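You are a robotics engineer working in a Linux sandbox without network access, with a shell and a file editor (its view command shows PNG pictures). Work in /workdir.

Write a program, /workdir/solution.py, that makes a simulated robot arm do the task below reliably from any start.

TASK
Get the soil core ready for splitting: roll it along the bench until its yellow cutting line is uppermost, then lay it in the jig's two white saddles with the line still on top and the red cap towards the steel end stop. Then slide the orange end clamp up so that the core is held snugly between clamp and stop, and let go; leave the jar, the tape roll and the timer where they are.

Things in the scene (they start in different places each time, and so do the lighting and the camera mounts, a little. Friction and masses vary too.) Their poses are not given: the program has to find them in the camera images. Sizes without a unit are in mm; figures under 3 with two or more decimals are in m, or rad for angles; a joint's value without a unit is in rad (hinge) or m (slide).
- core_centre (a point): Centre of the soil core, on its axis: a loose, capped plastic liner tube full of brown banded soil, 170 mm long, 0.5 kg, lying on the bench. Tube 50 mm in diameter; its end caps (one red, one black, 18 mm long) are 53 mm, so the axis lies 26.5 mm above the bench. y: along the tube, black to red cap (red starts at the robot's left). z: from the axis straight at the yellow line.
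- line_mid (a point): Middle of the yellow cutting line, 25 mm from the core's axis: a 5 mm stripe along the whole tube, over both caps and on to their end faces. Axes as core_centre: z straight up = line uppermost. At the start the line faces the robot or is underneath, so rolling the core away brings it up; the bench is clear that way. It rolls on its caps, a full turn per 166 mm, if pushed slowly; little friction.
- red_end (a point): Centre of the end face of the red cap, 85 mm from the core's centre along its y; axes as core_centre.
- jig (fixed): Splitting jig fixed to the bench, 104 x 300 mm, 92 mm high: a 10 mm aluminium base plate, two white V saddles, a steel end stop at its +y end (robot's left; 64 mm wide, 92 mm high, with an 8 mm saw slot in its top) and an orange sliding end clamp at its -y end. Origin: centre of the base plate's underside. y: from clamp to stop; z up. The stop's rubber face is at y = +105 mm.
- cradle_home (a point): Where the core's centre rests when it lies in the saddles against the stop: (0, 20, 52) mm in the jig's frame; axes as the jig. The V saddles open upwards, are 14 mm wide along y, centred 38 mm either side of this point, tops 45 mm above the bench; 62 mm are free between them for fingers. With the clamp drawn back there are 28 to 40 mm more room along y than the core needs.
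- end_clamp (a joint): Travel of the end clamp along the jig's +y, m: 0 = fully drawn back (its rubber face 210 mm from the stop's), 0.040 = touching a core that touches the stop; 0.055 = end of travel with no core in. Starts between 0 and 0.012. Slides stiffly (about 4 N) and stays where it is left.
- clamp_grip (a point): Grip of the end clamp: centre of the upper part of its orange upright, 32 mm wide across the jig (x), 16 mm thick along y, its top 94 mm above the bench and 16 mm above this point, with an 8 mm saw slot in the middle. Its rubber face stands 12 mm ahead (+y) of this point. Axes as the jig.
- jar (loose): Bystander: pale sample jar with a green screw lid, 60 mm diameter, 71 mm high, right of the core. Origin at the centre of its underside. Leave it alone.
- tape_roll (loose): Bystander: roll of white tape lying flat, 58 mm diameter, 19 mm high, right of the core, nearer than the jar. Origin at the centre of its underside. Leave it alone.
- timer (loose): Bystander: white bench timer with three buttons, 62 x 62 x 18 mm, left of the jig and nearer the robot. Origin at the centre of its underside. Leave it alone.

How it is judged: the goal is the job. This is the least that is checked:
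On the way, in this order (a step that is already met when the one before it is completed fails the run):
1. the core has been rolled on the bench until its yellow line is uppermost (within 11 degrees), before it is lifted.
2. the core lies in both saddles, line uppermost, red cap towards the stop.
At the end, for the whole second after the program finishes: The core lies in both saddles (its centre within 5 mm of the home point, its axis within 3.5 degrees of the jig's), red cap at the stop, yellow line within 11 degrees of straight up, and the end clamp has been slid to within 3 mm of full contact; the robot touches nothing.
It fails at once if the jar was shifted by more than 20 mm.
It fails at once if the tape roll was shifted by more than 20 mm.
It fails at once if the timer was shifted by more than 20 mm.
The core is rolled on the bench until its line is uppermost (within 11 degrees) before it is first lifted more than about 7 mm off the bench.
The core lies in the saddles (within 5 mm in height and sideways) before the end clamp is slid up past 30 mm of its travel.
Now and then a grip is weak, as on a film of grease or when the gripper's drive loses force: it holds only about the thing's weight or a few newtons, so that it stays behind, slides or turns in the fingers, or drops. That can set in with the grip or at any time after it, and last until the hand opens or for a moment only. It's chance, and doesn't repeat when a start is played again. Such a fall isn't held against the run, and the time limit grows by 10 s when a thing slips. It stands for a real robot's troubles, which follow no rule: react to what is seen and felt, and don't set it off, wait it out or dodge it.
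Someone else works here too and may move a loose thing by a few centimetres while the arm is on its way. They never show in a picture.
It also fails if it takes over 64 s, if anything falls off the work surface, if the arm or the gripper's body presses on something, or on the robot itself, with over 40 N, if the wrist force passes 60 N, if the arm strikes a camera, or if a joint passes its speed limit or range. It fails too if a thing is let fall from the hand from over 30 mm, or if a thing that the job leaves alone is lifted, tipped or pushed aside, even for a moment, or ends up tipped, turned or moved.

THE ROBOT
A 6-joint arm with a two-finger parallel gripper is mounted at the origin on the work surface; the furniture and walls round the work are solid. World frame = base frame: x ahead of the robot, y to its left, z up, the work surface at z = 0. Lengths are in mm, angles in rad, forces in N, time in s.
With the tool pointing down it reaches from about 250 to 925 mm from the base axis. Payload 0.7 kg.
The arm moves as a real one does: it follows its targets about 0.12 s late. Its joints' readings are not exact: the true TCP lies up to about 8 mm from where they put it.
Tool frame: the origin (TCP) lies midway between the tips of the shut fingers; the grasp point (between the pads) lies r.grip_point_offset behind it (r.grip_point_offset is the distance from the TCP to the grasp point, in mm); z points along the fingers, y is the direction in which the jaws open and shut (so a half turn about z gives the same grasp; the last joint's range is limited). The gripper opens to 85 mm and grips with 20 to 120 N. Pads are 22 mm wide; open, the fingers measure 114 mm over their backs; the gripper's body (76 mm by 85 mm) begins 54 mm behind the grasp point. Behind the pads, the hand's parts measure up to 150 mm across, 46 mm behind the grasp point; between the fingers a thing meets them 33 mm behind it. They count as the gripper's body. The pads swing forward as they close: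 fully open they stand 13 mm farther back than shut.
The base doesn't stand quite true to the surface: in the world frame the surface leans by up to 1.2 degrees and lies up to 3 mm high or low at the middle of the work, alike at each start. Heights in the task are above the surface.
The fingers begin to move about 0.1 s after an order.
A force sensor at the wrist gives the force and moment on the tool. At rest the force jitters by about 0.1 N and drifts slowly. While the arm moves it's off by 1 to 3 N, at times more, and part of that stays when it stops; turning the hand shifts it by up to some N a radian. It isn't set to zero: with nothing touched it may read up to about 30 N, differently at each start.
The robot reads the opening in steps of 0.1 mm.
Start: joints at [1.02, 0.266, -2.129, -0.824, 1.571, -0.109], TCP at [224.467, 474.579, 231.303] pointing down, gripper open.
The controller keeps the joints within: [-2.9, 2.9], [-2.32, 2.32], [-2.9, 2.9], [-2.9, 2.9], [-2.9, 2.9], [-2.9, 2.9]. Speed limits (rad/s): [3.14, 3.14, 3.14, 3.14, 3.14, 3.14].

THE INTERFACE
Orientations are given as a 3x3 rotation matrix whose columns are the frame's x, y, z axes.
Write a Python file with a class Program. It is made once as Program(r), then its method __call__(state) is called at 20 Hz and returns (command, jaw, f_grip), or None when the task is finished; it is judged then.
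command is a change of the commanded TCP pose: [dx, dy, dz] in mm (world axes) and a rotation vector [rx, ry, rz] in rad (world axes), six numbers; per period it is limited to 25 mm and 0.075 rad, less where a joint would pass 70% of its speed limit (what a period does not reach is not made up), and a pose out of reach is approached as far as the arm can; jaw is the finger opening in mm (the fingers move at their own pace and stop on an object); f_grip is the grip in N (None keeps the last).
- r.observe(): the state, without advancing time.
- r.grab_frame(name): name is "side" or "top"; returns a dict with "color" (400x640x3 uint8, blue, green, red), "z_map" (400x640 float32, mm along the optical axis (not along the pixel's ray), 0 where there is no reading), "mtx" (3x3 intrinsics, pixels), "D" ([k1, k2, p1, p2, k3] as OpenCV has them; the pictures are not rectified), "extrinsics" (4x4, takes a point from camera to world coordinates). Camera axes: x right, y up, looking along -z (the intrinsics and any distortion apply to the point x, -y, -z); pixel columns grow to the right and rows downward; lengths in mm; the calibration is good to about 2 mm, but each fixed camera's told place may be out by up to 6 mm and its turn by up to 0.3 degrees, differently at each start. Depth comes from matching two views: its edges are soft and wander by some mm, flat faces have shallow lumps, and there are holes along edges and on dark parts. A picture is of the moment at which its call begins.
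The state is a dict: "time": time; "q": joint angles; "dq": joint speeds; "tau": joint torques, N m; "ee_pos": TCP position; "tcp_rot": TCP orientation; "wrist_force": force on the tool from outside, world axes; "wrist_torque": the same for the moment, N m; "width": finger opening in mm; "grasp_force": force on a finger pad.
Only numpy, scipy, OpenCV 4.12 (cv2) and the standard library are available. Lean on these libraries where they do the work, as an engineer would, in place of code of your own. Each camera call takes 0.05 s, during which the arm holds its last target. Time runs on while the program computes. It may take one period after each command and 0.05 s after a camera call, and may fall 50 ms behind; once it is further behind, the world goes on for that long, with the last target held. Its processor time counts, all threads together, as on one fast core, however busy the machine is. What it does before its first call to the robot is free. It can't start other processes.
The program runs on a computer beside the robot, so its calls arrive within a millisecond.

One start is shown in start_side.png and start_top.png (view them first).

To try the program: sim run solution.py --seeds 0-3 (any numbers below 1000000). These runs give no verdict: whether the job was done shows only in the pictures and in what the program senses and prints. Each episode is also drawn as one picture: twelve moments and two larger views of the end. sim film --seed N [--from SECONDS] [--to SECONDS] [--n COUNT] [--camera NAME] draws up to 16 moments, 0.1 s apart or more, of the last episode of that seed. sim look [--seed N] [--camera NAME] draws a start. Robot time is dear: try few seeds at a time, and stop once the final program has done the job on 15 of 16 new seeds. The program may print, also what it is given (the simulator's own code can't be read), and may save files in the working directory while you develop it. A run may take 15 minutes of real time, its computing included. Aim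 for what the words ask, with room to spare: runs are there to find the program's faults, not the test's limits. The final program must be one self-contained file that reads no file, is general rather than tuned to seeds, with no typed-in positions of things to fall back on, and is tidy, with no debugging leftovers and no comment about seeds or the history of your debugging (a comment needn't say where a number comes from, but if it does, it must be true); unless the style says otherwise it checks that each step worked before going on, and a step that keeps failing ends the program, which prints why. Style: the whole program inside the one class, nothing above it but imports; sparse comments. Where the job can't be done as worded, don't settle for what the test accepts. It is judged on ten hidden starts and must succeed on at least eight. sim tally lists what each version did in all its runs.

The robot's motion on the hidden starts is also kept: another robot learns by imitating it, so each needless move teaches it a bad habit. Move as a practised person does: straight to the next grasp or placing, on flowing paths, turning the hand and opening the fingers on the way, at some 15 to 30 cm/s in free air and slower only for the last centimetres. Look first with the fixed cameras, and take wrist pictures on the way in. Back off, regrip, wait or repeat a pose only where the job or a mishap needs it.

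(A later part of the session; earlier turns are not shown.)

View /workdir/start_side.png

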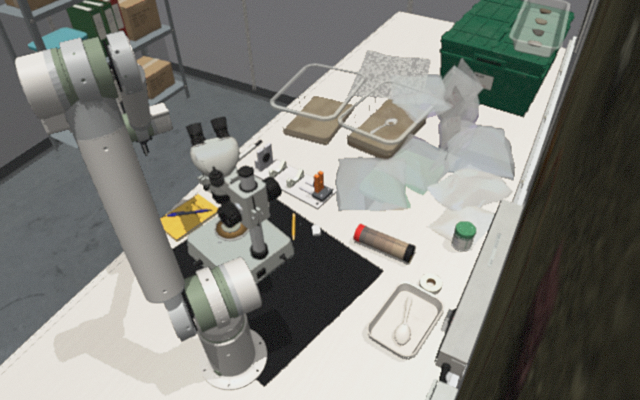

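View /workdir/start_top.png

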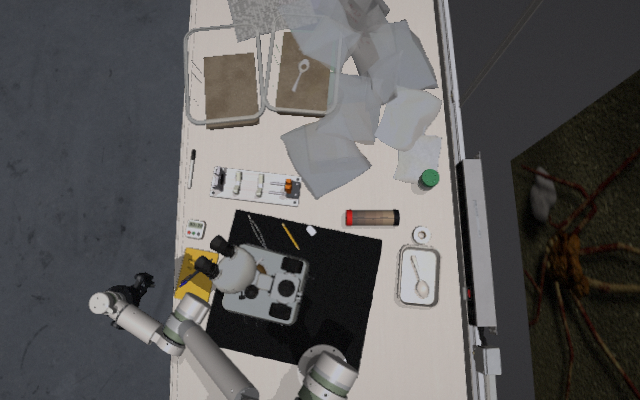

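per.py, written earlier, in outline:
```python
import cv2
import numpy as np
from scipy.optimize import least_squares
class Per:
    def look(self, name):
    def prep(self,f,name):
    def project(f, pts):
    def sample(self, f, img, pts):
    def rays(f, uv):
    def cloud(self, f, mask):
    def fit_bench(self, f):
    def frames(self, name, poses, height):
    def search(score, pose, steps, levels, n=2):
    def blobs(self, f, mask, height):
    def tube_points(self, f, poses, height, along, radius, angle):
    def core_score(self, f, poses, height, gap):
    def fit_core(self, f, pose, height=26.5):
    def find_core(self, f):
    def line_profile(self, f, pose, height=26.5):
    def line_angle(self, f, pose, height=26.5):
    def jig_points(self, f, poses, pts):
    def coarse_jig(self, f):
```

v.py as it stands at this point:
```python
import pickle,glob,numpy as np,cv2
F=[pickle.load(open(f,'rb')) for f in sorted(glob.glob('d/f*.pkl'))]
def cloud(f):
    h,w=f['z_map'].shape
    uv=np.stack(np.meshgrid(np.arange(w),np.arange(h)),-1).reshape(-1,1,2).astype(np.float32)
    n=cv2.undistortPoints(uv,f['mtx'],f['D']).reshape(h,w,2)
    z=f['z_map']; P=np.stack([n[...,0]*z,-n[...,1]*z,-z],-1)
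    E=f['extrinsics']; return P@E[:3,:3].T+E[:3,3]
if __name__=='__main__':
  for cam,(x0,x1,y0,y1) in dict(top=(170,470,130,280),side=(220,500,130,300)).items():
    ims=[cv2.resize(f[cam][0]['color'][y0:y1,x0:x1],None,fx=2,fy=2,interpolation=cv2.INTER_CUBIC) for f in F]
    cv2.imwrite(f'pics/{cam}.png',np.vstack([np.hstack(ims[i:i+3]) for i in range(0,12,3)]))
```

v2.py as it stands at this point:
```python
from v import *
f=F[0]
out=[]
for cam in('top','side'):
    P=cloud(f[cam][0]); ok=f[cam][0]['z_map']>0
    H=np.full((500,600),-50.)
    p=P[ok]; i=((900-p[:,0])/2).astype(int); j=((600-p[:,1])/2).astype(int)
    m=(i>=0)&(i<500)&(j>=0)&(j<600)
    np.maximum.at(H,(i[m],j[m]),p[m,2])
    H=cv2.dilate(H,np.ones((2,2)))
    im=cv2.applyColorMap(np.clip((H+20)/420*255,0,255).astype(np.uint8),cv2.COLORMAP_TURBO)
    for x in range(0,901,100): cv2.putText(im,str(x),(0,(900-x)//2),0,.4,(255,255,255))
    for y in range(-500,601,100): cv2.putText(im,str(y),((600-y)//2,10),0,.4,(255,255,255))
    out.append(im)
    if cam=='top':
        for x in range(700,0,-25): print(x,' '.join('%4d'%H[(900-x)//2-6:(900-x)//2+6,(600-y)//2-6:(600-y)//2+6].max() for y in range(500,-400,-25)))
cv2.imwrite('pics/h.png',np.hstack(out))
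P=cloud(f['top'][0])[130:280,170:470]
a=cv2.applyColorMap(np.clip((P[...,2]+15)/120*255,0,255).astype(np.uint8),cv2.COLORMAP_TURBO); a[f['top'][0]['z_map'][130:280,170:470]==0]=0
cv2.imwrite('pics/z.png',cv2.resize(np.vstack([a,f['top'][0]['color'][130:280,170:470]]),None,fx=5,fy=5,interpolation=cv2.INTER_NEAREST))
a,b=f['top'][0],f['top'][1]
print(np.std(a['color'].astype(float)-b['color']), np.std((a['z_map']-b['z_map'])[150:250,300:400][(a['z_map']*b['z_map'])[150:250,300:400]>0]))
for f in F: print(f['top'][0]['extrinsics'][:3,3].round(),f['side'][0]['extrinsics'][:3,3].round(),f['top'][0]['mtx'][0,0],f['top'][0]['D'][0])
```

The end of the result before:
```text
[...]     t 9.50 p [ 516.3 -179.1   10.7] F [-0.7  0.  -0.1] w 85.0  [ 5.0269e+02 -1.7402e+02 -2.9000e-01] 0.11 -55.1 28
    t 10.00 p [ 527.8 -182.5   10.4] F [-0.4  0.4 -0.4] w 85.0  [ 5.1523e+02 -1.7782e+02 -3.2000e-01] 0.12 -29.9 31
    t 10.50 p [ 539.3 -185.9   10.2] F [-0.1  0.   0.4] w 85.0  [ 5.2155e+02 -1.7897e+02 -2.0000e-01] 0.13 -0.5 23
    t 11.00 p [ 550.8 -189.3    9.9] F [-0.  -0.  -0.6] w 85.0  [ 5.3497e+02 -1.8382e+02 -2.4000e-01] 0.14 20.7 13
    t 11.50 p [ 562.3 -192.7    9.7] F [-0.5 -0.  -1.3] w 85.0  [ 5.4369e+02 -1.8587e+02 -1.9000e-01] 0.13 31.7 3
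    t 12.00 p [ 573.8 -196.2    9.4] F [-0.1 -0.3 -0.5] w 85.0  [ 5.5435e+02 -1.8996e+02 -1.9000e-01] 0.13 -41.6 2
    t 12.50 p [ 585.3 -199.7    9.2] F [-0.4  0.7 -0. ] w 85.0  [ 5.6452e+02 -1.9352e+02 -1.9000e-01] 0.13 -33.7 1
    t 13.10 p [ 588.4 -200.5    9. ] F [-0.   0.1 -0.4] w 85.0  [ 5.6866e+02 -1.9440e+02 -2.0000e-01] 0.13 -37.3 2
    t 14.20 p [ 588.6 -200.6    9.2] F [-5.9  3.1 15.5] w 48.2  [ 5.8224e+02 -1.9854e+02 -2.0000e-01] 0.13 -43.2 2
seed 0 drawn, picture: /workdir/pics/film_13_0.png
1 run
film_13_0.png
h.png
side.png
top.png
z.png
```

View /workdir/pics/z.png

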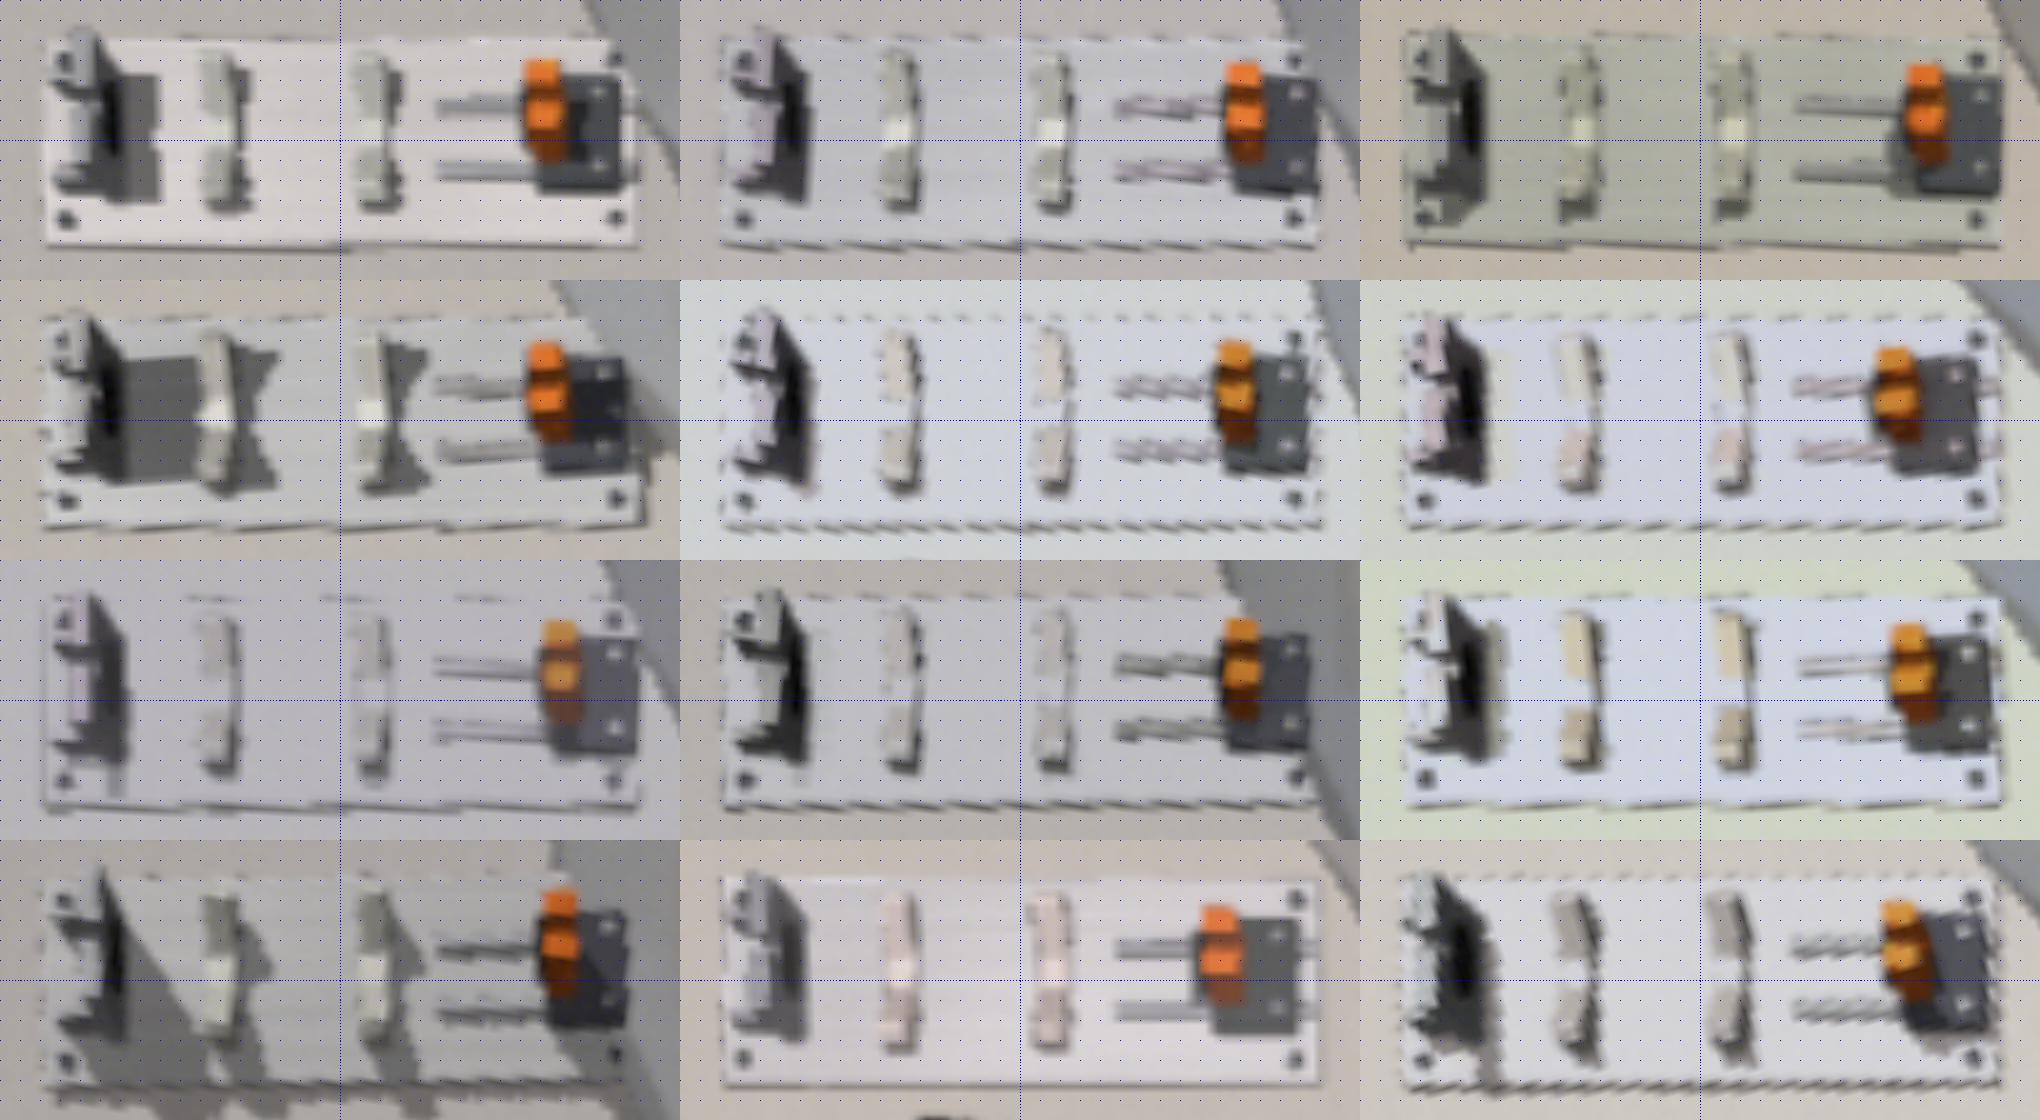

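```bash
cd /workdir; cat > t3.py <<'E'
import pickle,glob,numpy as np,cv2,sys
from per import *
log,fr,bench=pickle.load(open(sorted(glob.glob('d/e*.pkl'))[-1],'rb'))
p=Per(); ims={'top':[],'side':[]}
for t,f in fr:
    u,v=p.project(f,np.array([540,-180,60.])); u,v=int(u),int(v)
    ims[f['name']].append(cv2.resize(f['color'][v-45:v+45,u-55:u+55],None,fx=4,fy=4,interpolation=cv2.INTER_CUBIC))
a=ims['side']+ims['top'][0:12:3]
cv2.imwrite('pics/z.png',np.vstack([np.hstack(a[i:i+4]) for i in range(0,16,4)]))
for l in log[::4]+log[-20:]: print(round(l['time'],2),(l['ee_pos']-l['cmd']).round(1),l['q'].round(2),l['wrist_force'].round(1),l['wrist_torque'].round(2),round(l['width'],1),round(l['grasp_force'],1))
E
python3 t3.py
```

View /workdir/pics/z.png

View /workdir/pics/film_13_0.png

```text
0.0 [0. 0. 0.] [ 1.02  0.27 -2.13 -0.82  1.57 -0.11] [  3.2   6.  -10.1] [ 0.14 -0.18 -0.06] 85.4 0.0
0.3 [-3.  -0.3 -1.4] [ 1.02  0.27 -2.13 -0.82  1.57 -0.11] [ 2.8  5.9 -9.9] [ 0.14 -0.17 -0.04] 85.0 0.0
0.5 [-6.8 -0.3 -2.6] [ 1.01  0.27 -2.11 -0.81  1.57 -0.12] [  2.7   6.1 -10. ] [ 0.13 -0.17 -0.05] 85.0 0.0
0.7 [-8.9 -1.1 -3.3] [ 0.99  0.27 -2.08 -0.78  1.57 -0.14] [  2.    6.  -10.2] [ 0.13 -0.16 -0.06] 85.0 0.0
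0.9 [-11.3  -1.6  -3.3] [ 0.97  0.27 -2.04 -0.74  1.57 -0.17] [  2.3   5.5 -10.4] [ 0.14 -0.17 -0.08] 85.0 0.0
1.1 [-13.7  -1.6  -5.8] [ 0.94  0.28 -1.99 -0.7   1.57 -0.2 ] [  3.    6.  -10.6] [ 0.14 -0.17 -0.06] 85.0 0.0
1.3 [-15.7  -1.1  -7. ] [ 0.91  0.29 -1.92 -0.64  1.57 -0.24] [  1.5   5.8 -10.4] [ 0.15 -0.17 -0.07] 85.0 0.0
1.5 [-17.3   0.4  -7.4] [ 0.87  0.3  -1.85 -0.58  1.57 -0.28] [  3.4   7.2 -10.3] [ 0.15 -0.18 -0.06] 85.0 0.0
1.7 [-18.3   3.   -7.3] [ 0.83  0.32 -1.77 -0.52  1.57 -0.33] [  2.9   6.3 -10.3] [ 0.15 -0.16 -0.07] 85.0 0.0
1.9 [-18.5   7.1  -6.5] [ 0.78  0.33 -1.7  -0.47  1.58 -0.39] [  3.6   6.1 -10.1] [ 0.14 -0.17 -0.07] 85.0 0.0
2.1 [-17.9  12.7  -5. ] [ 0.73  0.34 -1.65 -0.42  1.58 -0.45] [ 2.7  6.5 -9.1] [ 0.17 -0.17 -0.05] 85.0 0.0
2.3 [-16.6  18.4  -3.3] [ 0.67  0.34 -1.61 -0.39  1.58 -0.52] [ 3.   7.7 -9. ] [ 0.16 -0.17 -0.07] 85.0 0.0
2.5 [-14.4  23.5  -4.8] [ 0.6   0.34 -1.6  -0.37  1.58 -0.6 ] [  2.4   6.3 -10.8] [ 0.17 -0.19 -0.08] 85.0 0.0
2.7 [-9.8 28.3 -0.6] [ 0.52  0.34 -1.6  -0.36  1.58 -0.68] [  3.1   7.6 -10.8] [ 0.15 -0.19 -0.05] 85.0 0.0
2.9 [-7.6 29.8  1.2] [ 0.43  0.32 -1.62 -0.36  1.58 -0.78] [ 3.8  5.3 -9.5] [ 0.15 -0.2  -0.06] 85.0 0.0
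3.1 [-4.3 30.1  3.4] [ 0.35  0.31 -1.66 -0.38  1.58 -0.87] [ 4.3  7.8 -9.3] [ 0.15 -0.19 -0.06] 85.0 0.0
3.3 [-1.  28.8  5.2] [ 0.26  0.29 -1.7  -0.41  1.58 -0.96] [  3.5   5.3 -10.4] [ 0.16 -0.2  -0.06] 85.0 0.0
3.5 [ 2.  27.2  6.7] [ 0.18  0.28 -1.75 -0.45  1.58 -1.05] [  4.1   6.7 -11.2] [ 0.17 -0.2  -0.06] 85.0 0.0
3.7 [ 4.5 25.5  7.8] [ 0.11  0.28 -1.8  -0.49  1.58 -1.14] [ 3.1  5.3 -9.5] [ 0.13 -0.2  -0.07] 85.0 0.0
3.9 [ 6.4 23.8  8.6] [ 0.03  0.27 -1.85 -0.54  1.58 -1.22] [  3.5   5.4 -11.5] [ 0.16 -0.19 -0.07] 85.0 0.0
4.1 [ 7.7 22.1  9.4] [-0.04  0.27 -1.91 -0.59  1.58 -1.3 ] [  3.7   5.4 -10.1] [ 0.12 -0.22 -0.06] 85.0 0.0
4.3 [ 8.5 20.3 12.1] [-0.11  0.27 -1.96 -0.64  1.58 -1.38] [ 3.5  5.6 -9.4] [ 0.14 -0.19 -0.06] 85.0 0.0
4.5 [ 8.9 18.4 12.9] [-0.17  0.28 -2.01 -0.7   1.58 -1.45] [  3.2   6.2 -10.8] [ 0.15 -0.2  -0.07] 85.0 0.0
4.7 [ 8.8 16.3 12. ] [-0.23  0.29 -2.05 -0.76  1.58 -1.51] [ 2.7  4.8 -9.6] [ 0.13 -0.19 -0.05] 85.0 0.0
4.9 [ 6.5 14.3  9. ] [-0.29  0.31 -2.09 -0.81  1.58 -1.57] [ 3.7  5.3 -9.6] [ 0.15 -0.19 -0.08] 85.0 0.0
5.1 [ 5.2 12.1  7.2] [-0.34  0.33 -2.12 -0.85  1.58 -1.62] [  1.8   6.3 -11.4] [ 0.17 -0.19 -0.05] 85.0 0.0
5.3 [4.1 9.8 5.7] [-0.38  0.35 -2.14 -0.89  1.58 -1.66] [  3.7   5.5 -10.6] [ 0.14 -0.2  -0.07] 85.0 0.0
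5.5 [3.  7.2 4.2] [-0.41  0.36 -2.15 -0.92  1.58 -1.69] [  2.3   5.4 -10.1] [ 0.15 -0.19 -0.06] 85.0 0.0
5.7 [1.8 4.4 2.7] [-0.43  0.37 -2.16 -0.94  1.57 -1.71] [ 3.   5.8 -9.7] [ 0.13 -0.2  -0.08] 85.0 0.0
5.9 [0.6 1.4 1.1] [-0.44  0.38 -2.17 -0.95  1.57 -1.72] [ 3.1  5.6 -9.8] [ 0.15 -0.19 -0.06] 85.0 0.0
6.2 [0.4 0.2 3.6] [-0.45  0.38 -2.17 -0.96  1.57 -1.73] [ 3.1  6.2 -9.7] [ 0.15 -0.21 -0.09] 85.0 0.0
6.4 [0.4 0.2 7.2] [-0.45  0.4  -2.18 -0.98  1.57 -1.73] [  2.9   6.1 -10.3] [ 0.14 -0.21 -0.05] 85.0 0.0
6.6 [0.4 0.2 9.8] [-0.45  0.43 -2.19 -1.03  1.57 -1.73] [  2.6   5.6 -10.1] [ 0.15 -0.18 -0.05] 85.0 0.0
6.8 [ 0.4  0.1 11.7] [-0.45  0.47 -2.21 -1.08  1.57 -1.73] [  2.6   5.7 -10.2] [ 0.16 -0.18 -0.07] 85.0 0.0
7.0 [ 0.4  0.1 12.8] [-0.45  0.52 -2.22 -1.15  1.57 -1.73] [ 3.   6.2 -9.6] [ 0.15 -0.19 -0.06] 85.0 0.0
7.2 [ 0.3  0.  13.1] [-0.45  0.58 -2.24 -1.22  1.57 -1.73] [ 2.6  6.2 -9.8] [ 0.17 -0.2  -0.07] 85.0 0.0
7.4 [ 0.3  0.  12.5] [-0.45  0.64 -2.25 -1.29  1.57 -1.73] [ 2.8  6.5 -8.9] [ 0.14 -0.22 -0.07] 85.0 0.0
7.6 [ 0.1  0.  11. ] [-0.45  0.69 -2.25 -1.35  1.57 -1.73] [  3.    6.4 -10.7] [ 0.16 -0.2  -0.06] 85.0 0.0
7.8 [0.1 0.  8.8] [-0.45  0.74 -2.26 -1.41  1.57 -1.73] [  3.4   6.8 -10. ] [ 0.15 -0.2  -0.06] 85.0 0.0
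8.0 [-0.   0.1  5.7] [-0.45  0.78 -2.26 -1.44  1.57 -1.73] [  2.4   5.9 -10.1] [ 0.15 -0.19 -0.06] 85.0 0.0
8.2 [-0.5  0.2  1.7] [-0.45  0.8  -2.26 -1.47  1.57 -1.73] [  2.7   6.3 -10.1] [ 0.17 -0.19 -0.07] 85.0 0.0
8.4 [-0.4  0.2  0.4] [-0.45  0.81 -2.26 -1.47  1.57 -1.72] [ 2.9  5.9 -9.8] [ 0.16 -0.18 -0.06] 85.0 0.0
8.7 [-3.3  1.1  0.5] [-0.45  0.81 -2.26 -1.47  1.57 -1.72] [ 3.   6.  -9.8] [ 0.13 -0.2  -0.05] 85.0 0.0
8.9 [-4.   0.4  0.6] [-0.45  0.81 -2.24 -1.46  1.57 -1.72] [  2.9   5.8 -10.3] [ 0.15 -0.17 -0.05] 85.0 0.0
9.2 [-2.9 -0.   0.5] [-0.44  0.81 -2.22 -1.44  1.57 -1.72] [  2.7   5.8 -10.3] [ 0.14 -0.15 -0.07] 85.0 0.0
9.4 [-3.3  0.9  0.5] [-0.44  0.81 -2.2  -1.42  1.57 -1.72] [ 2.4  6.1 -9.6] [ 0.14 -0.18 -0.07] 85.0 0.0
9.7 [-2.4  1.   0.6] [-0.44  0.82 -2.18 -1.41  1.57 -1.72] [  2.7   6.1 -10.1] [ 0.16 -0.18 -0.06] 85.0 0.0
9.9 [-3.1  1.1  0.6] [-0.44  0.82 -2.17 -1.39  1.57 -1.72] [ 2.   6.5 -9.9] [ 0.17 -0.08 -0.09] 85.0 0.2
10.2 [-2.4  0.9  0.5] [-0.44  0.82 -2.15 -1.38  1.57 -1.71] [  2.6   6.5 -10.2] [ 0.16 -0.17 -0.06] 85.0 0.0
10.4 [-3.1  1.1  0.6] [-0.43  0.82 -2.13 -1.36  1.57 -1.71] [ 2.1  6.6 -9.5] [ 0.2  -0.11 -0.07] 85.0 0.2
10.7 [-2.4  1.   0.5] [-0.43  0.83 -2.11 -1.35  1.57 -1.71] [ 3.3  6.  -9.7] [ 0.17 -0.17 -0.06] 85.0 0.0
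10.9 [-3.   1.2  0.6] [-0.43  0.83 -2.09 -1.33  1.57 -1.71] [ 3.   6.  -9.7] [ 0.18 -0.12 -0.06] 85.0 0.2
11.2 [-2.3  1.   0.5] [-0.43  0.84 -2.07 -1.32  1.57 -1.71] [  2.3   6.5 -10.5] [ 0.15 -0.17 -0.06] 85.0 0.0
11.4 [-3.   1.2  0.6] [-0.43  0.84 -2.06 -1.3   1.57 -1.71] [  2.7   5.9 -10.1] [ 0.16 -0.14 -0.06] 85.0 0.1
11.7 [-2.3  1.   0.5] [-0.43  0.84 -2.04 -1.29  1.57 -1.71] [  2.6   5.9 -10. ] [ 0.15 -0.17 -0.07] 85.0 0.0
11.9 [-3.   1.2  0.6] [-0.43  0.85 -2.02 -1.28  1.57 -1.7 ] [  3.4   5.8 -10.1] [ 0.17 -0.19 -0.04] 85.0 0.1
12.2 [-2.4  1.   0.5] [-0.42  0.85 -2.   -1.26  1.57 -1.7 ] [ 2.9  5.9 -9.8] [ 0.15 -0.16 -0.09] 85.0 0.0
12.4 [-3.   1.2  0.6] [-0.42  0.86 -1.98 -1.25  1.57 -1.7 ] [  2.2   6.5 -10.4] [ 0.14 -0.19 -0.08] 85.0 0.0
12.7 [0.2 0.3 0.5] [-0.42  0.86 -1.96 -1.23  1.58 -1.7 ] [  3.1   6.2 -10.2] [ 0.16 -0.21 -0.06] 85.0 0.0
12.9 [0.1 0.3 0.4] [-0.42  0.86 -1.96 -1.23  1.58 -1.7 ] [  3.1   6.4 -10. ] [ 0.15 -0.2  -0.09] 85.0 0.0
13.1 [0.1 0.3 0.4] [-0.42  0.86 -1.96 -1.23  1.58 -1.7 ] [  3.    6.3 -10.3] [ 0.15 -0.19 -0.06] 85.0 0.0
13.4 [-0.1  0.4  0.3] [-0.42  0.86 -1.96 -1.23  1.58 -1.7 ] [ 3.4  6.  -9.5] [ 0.15 -0.21 -0.08] 72.8 0.0
13.6 [0.3 0.3 0.6] [-0.42  0.86 -1.96 -1.23  1.58 -1.7 ] [-2.4  9.3  3.8] [ 0.82  0.89 -0.06] 48.2 60.7
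13.8 [0.3 0.3 0.6] [-0.42  0.86 -1.96 -1.23  1.58 -1.7 ] [-3.1  9.1  5.7] [ 0.79  1.08 -0.04] 48.2 60.7
14.0 [0.3 0.3 0.6] [-0.42  0.86 -1.96 -1.23  1.58 -1.7 ] [-2.8  9.3  5.7] [ 0.77  1.07 -0.08] 48.2 60.7
14.2 [0.3 0.3 0.6] [-0.42  0.86 -1.96 -1.23  1.58 -1.7 ] [-2.8  9.3  5.7] [ 0.79  1.08 -0.06] 48.2 60.7
13.25 [0.1 0.3 0.4] [-0.42  0.86 -1.96 -1.23  1.58 -1.7 ] [  3.    6.2 -10. ] [ 0.15 -0.18 -0.07] 85.0 0.0
13.3 [0.1 0.3 0.4] [-0.42  0.86 -1.96 -1.23  1.58 -1.7 ] [  3.    6.1 -10.3] [ 0.14 -0.18 -0.08] 85.0 0.0
13.35 [-0.2  0.4  0.3] [-0.42  0.86 -1.96 -1.23  1.57 -1.7 ] [-8.3  9.7 -3.2] [ 0.75  1.8  -0.06] 79.5 4.3
13.4 [-0.1  0.4  0.3] [-0.42  0.86 -1.96 -1.23  1.58 -1.7 ] [ 3.4  6.  -9.5] [ 0.15 -0.21 -0.08] 72.8 0.0
13.45 [-0.1  0.4  0.3] [-0.42  0.86 -1.96 -1.23  1.58 -1.7 ] [ 3.1  6.4 -9.5] [ 0.15 -0.2  -0.07] 65.8 0.0
13.5 [-0.1  0.4  0.2] [-0.42  0.86 -1.96 -1.23  1.58 -1.7 ] [  3.    6.3 -10. ] [ 0.14 -0.2  -0.07] 58.6 0.0
13.55 [-0.1  0.4  0.3] [-0.42  0.86 -1.96 -1.23  1.58 -1.7 ] [  2.9   6.4 -10. ] [ 0.14 -0.19 -0.09] 51.1 0.0
13.6 [0.3 0.3 0.6] [-0.42  0.86 -1.96 -1.23  1.58 -1.7 ] [-2.4  9.3  3.8] [ 0.82  0.89 -0.06] 48.2 60.7
13.65 [0.3 0.3 0.6] [-0.42  0.86 -1.96 -1.23  1.58 -1.7 ] [-3.   9.3  5.6] [ 0.75  1.09 -0.05] 48.2 60.7
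13.7 [0.3 0.3 0.6] [-0.42  0.86 -1.96 -1.23  1.58 -1.7 ] [-2.9  9.3  5.7] [ 0.8   1.08 -0.06] 48.2 60.7
13.75 [0.3 0.3 0.6] [-0.42  0.86 -1.96 -1.23  1.58 -1.7 ] [-3.1  9.2  5.7] [ 0.79  1.08 -0.07] 48.2 60.7
13.8 [0.3 0.3 0.6] [-0.42  0.86 -1.96 -1.23  1.58 -1.7 ] [-3.1  9.1  5.7] [ 0.79  1.08 -0.04] 48.2 60.7
13.85 [0.3 0.3 0.6] [-0.42  0.86 -1.96 -1.23  1.58 -1.7 ] [-2.9  9.2  5.7] [ 0.78  1.08 -0.05] 48.2 60.7
13.9 [0.3 0.3 0.6] [-0.42  0.86 -1.96 -1.23  1.58 -1.7 ] [-3.   9.2  5.8] [ 0.78  1.09 -0.05] 48.2 60.7
13.95 [0.3 0.3 0.6] [-0.42  0.86 -1.96 -1.23  1.58 -1.7 ] [-3.   9.3  5.7] [ 0.81  1.07 -0.06] 48.2 60.7
14.0 [0.3 0.3 0.6] [-0.42  0.86 -1.96 -1.23  1.58 -1.7 ] [-2.8  9.3  5.7] [ 0.77  1.07 -0.08] 48.2 60.7
14.05 [0.3 0.3 0.6] [-0.42  0.86 -1.96 -1.23  1.58 -1.7 ] [-3.1  9.3  5.7] [ 0.78  1.08 -0.06] 48.2 60.7
14.1 [0.3 0.3 0.6] [-0.42  0.86 -1.96 -1.23  1.58 -1.7 ] [-3.   9.3  5.9] [ 0.78  1.08 -0.05] 48.2 60.7
14.15 [0.3 0.3 0.6] [-0.42  0.86 -1.96 -1.23  1.58 -1.7 ] [-3.   9.3  5.7] [ 0.79  1.11 -0.06] 48.2 60.7
14.2 [0.3 0.3 0.6] [-0.42  0.86 -1.96 -1.23  1.58 -1.7 ] [-2.8  9.3  5.7] [ 0.79  1.08 -0.06] 48.2 60.7
```

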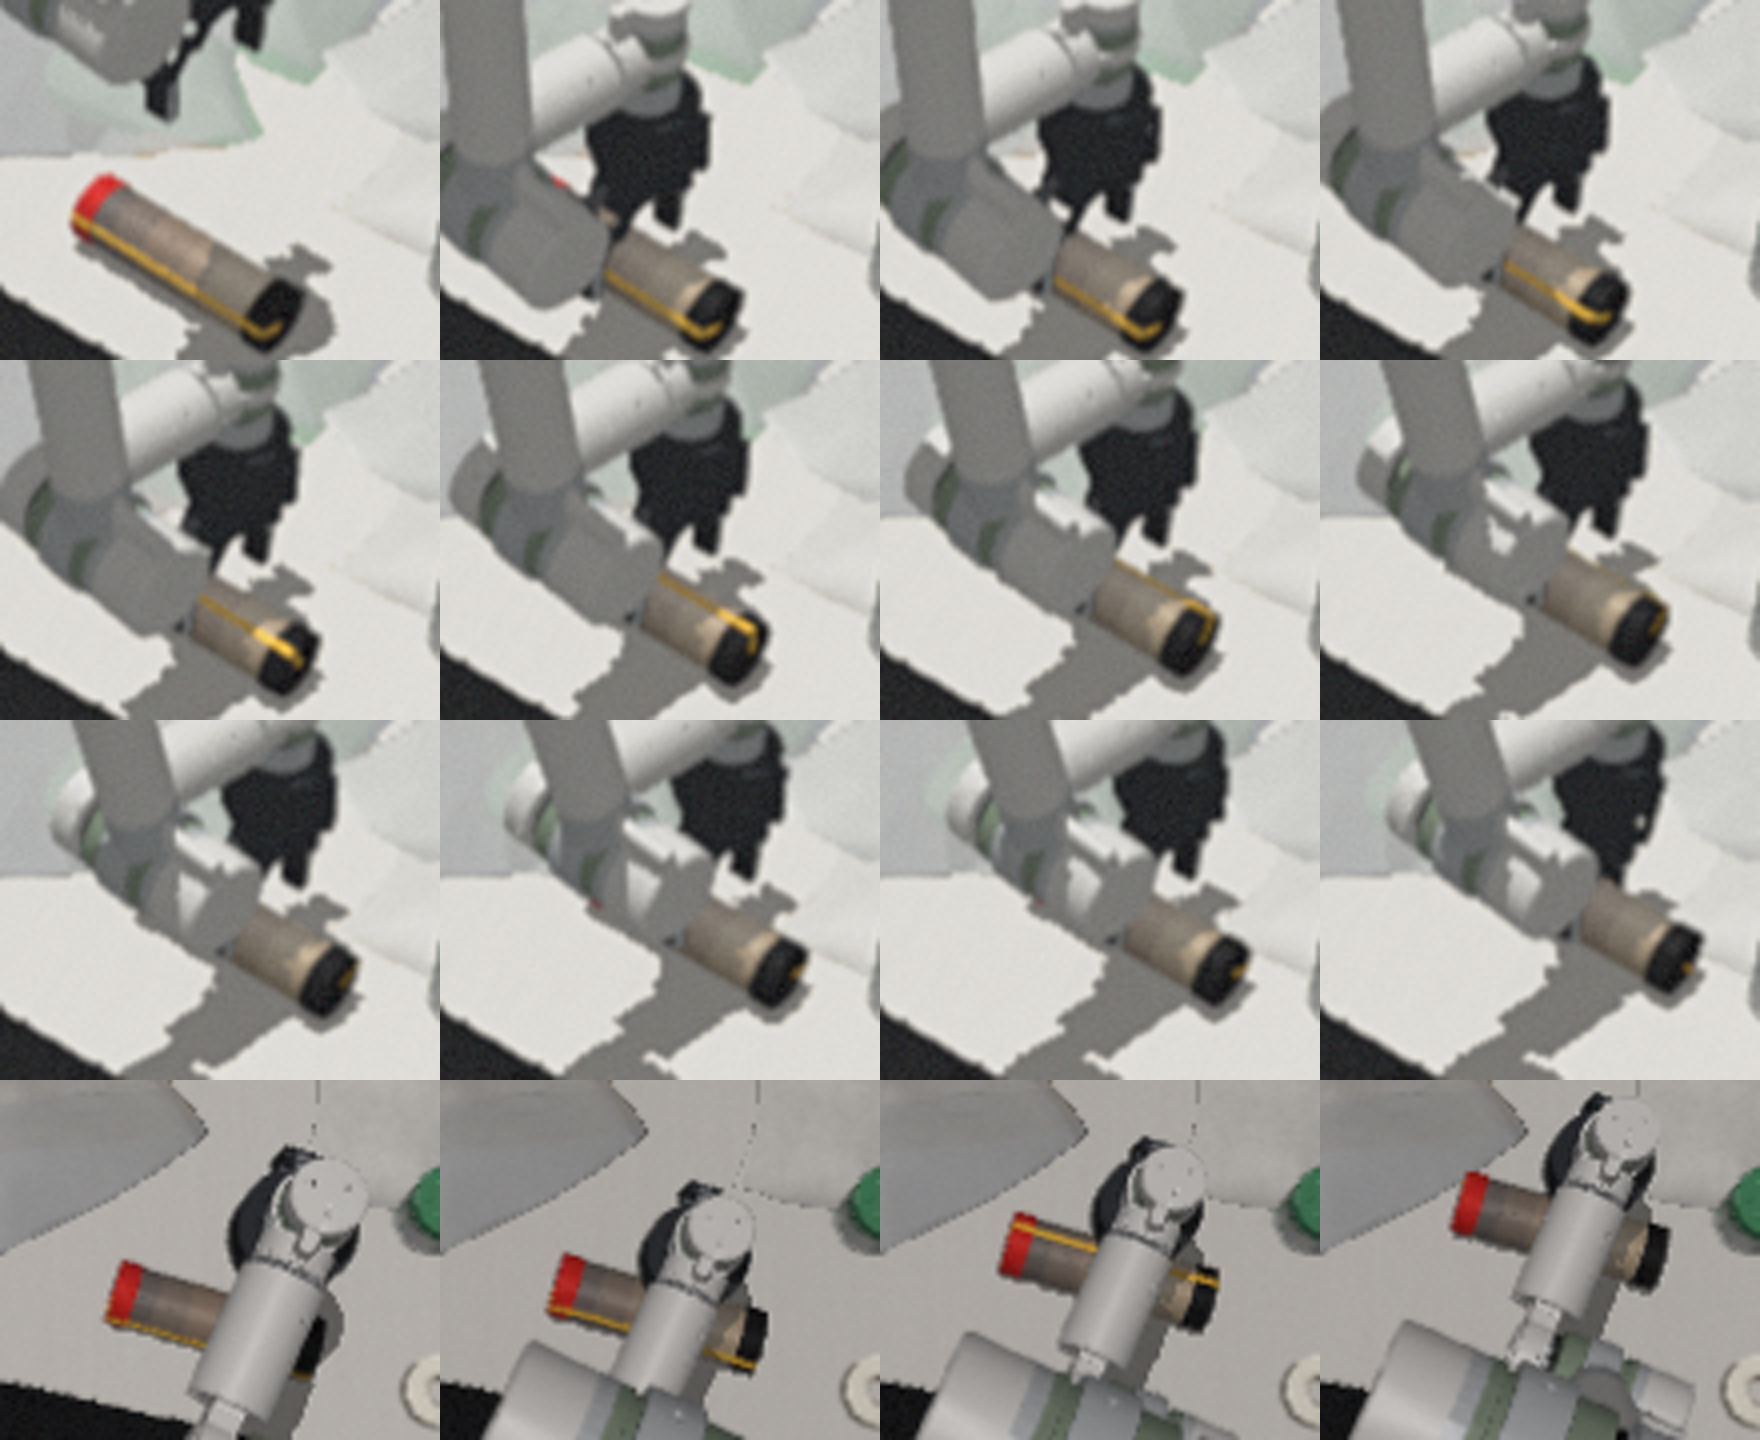

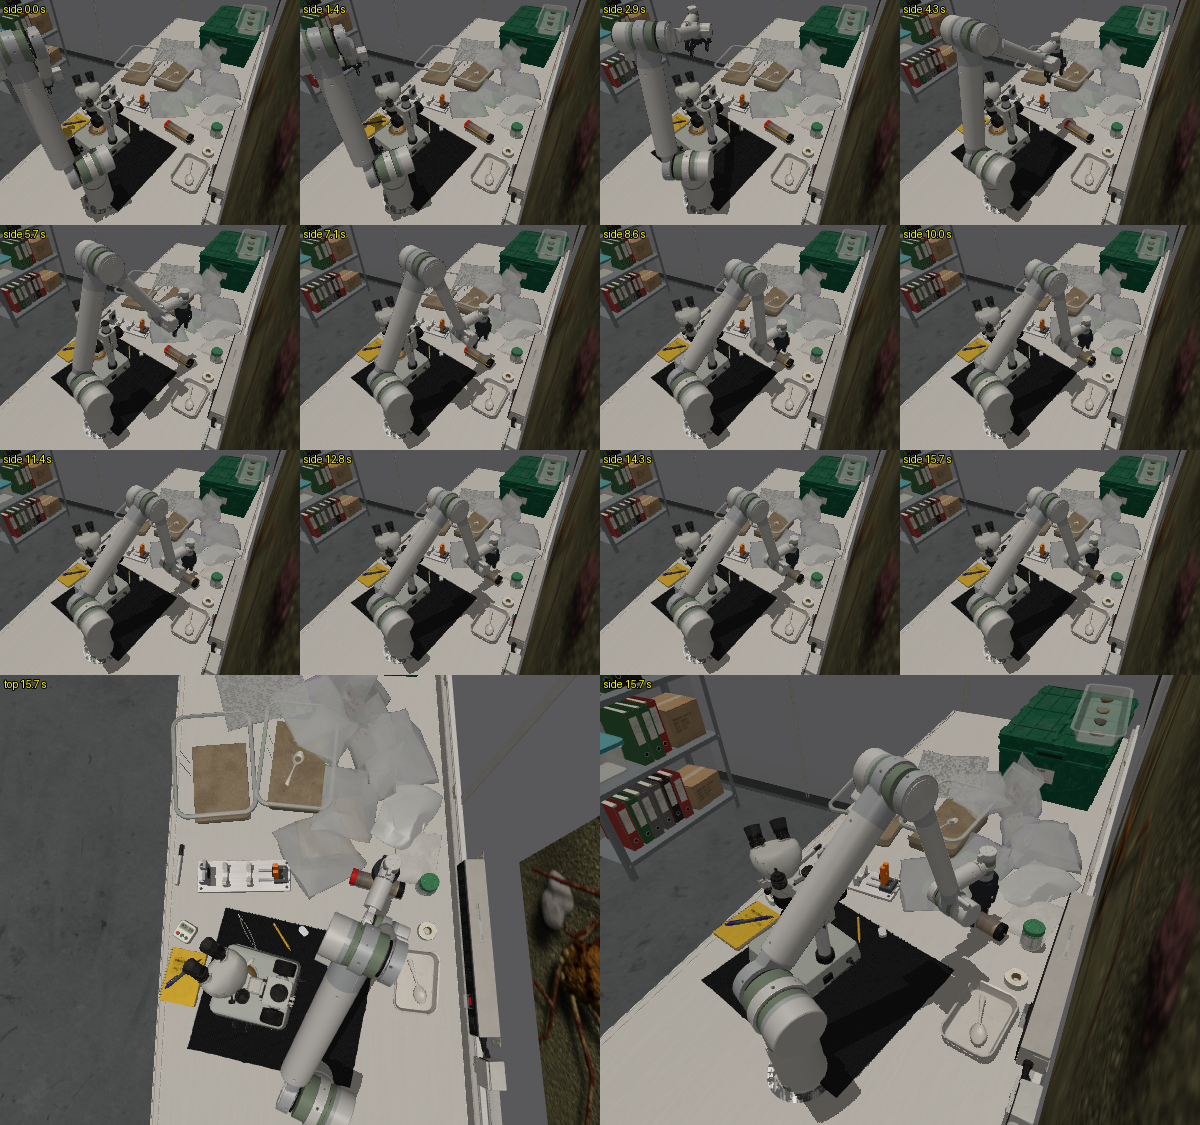

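```bash
cd /workdir; cat > kin.py <<'E'
import pickle,glob,numpy as np,cv2,sys
from per import *
log,fr,bench=pickle.load(open(sorted(glob.glob('d/e*.pkl'))[0],'rb'))
q=np.array([l['q'] for l in log]); P=np.array([l['ee_pos'] for l in log]); Z=np.array([l['tcp_rot'][:,2] for l in log])
def fk(c):
    h,L1,L2,L3,L4,d,o=c
    a=q[:,1];b=a-q[:,2];w=b+q[:,3]
    r=o+L1*np.sin(a)+L2*np.sin(b)+L3*np.sin(w); z=h+L1*np.cos(a)+L2*np.cos(b)+L3*np.cos(w)
    return np.c_[r*np.cos(q[:,0])-d*np.sin(q[:,0]),r*np.sin(q[:,0])+d*np.cos(q[:,0]),z]+L4*Z
s=least_squares(lambda c:(fk(c)-P).ravel(),[200,500,400,150,200,50,0]); print(s.x.round(1),np.abs(s.fun).max())
p=Per(); p.bench=bench; p.white=dict(top=200,side=200); pose=np.array([499,-174,-.297])
for t,f in fr:
    if f['name']=='top':
        f=p.prep(f,'top'); pose,sc=p.fit_core(f,pose); pose,sc=p.fit_core(f,pose); a,c=p.line_angle(f,pose)
        l=min(log,key=lambda l:abs(l['time']-t))
        print(round(t,2),l['ee_pos'].round(1),pose[:2].round(1),np.degrees(pose[2]).round(1),round(sc,2),np.degrees(a).round(1),c)
from v import *
f=[f for t,f in fr if f['name']=='top'][-1]
P=cloud(f); ok=f['z_map']>0
H=np.full((1000,1200),-50.); pp=P[ok]; i=(900-pp[:,0]).astype(int); j=(600-pp[:,1]).astype(int); m=(i>=0)&(i<1000)&(j>=0)&(j<1200)
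np.maximum.at(H,(i[m],j[m]),pp[m,2]); H=cv2.dilate(H,np.ones((4,4)))
im=cv2.applyColorMap(np.clip((H+20)/800*255,0,255).astype(np.uint8),cv2.COLORMAP_TURBO)
for x in range(0,901,100): cv2.putText(im,str(x),(0,(900-x)),0,.5,(255,255,255)); im[900-x,::4]=255
for y in range(-500,601,100): cv2.putText(im,str(y),((600-y),10),0,.5,(255,255,255)); im[::4,600-y]=255
cv2.imwrite('pics/h.png',im)
E
python3 kin.py
```

View /workdir/pics/h.png

```text
[254.8 460.7 343.8 167.2 215.8  57.2  -0. ] 2.8421709430404007e-12
5.9 [ 500.  -173.7  178.6] [ 498.5 -174.7] -17.3 0.25 -66.5 28.898867
8.5 [ 495.9 -173.    11. ] [ 499.  -174.4] -17.0 0.27 -67.6 28.70696
9.0 [ 503.9 -176.8   10.9] [ 498.9 -174.5] -16.9 0.27 -67.0 28.938929
9.5 [ 516.3 -179.1   10.7] [ 505.1 -176.2] -16.7 0.26 -55.0 40.43226
10.0 [ 527.8 -182.5   10.4] [ 516.1 -179.8] -17.2 0.26 -29.9 55.84599
10.5 [ 539.3 -185.9   10.2] [ 527.9 -183.3] -16.9 0.25 -4.6 66.69824
11.0 [ 550.8 -189.3    9.9] [ 539.  -186.8] -17.1 0.25 22.1 50.393864
11.5 [ 562.3 -192.7    9.7] [ 550.6 -190.5] -17.0 0.26 46.9 31.803234
12.0 [ 573.8 -196.2    9.4] [ 562.7 -193.9] -16.9 0.26 57.1 13.616521
12.5 [ 585.3 -199.7    9.2] [ 573.7 -197.2] -16.8 0.26 -3.4 1.5522819
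13.1 [ 588.4 -200.5    9. ] [ 578.2 -198.8] -17.0 0.26 -5.4 1.5262719
14.2 [ 588.6 -200.6    9.2] [ 593.6 -203.5] -16.8 0.26 -24.5 1.9230897
```

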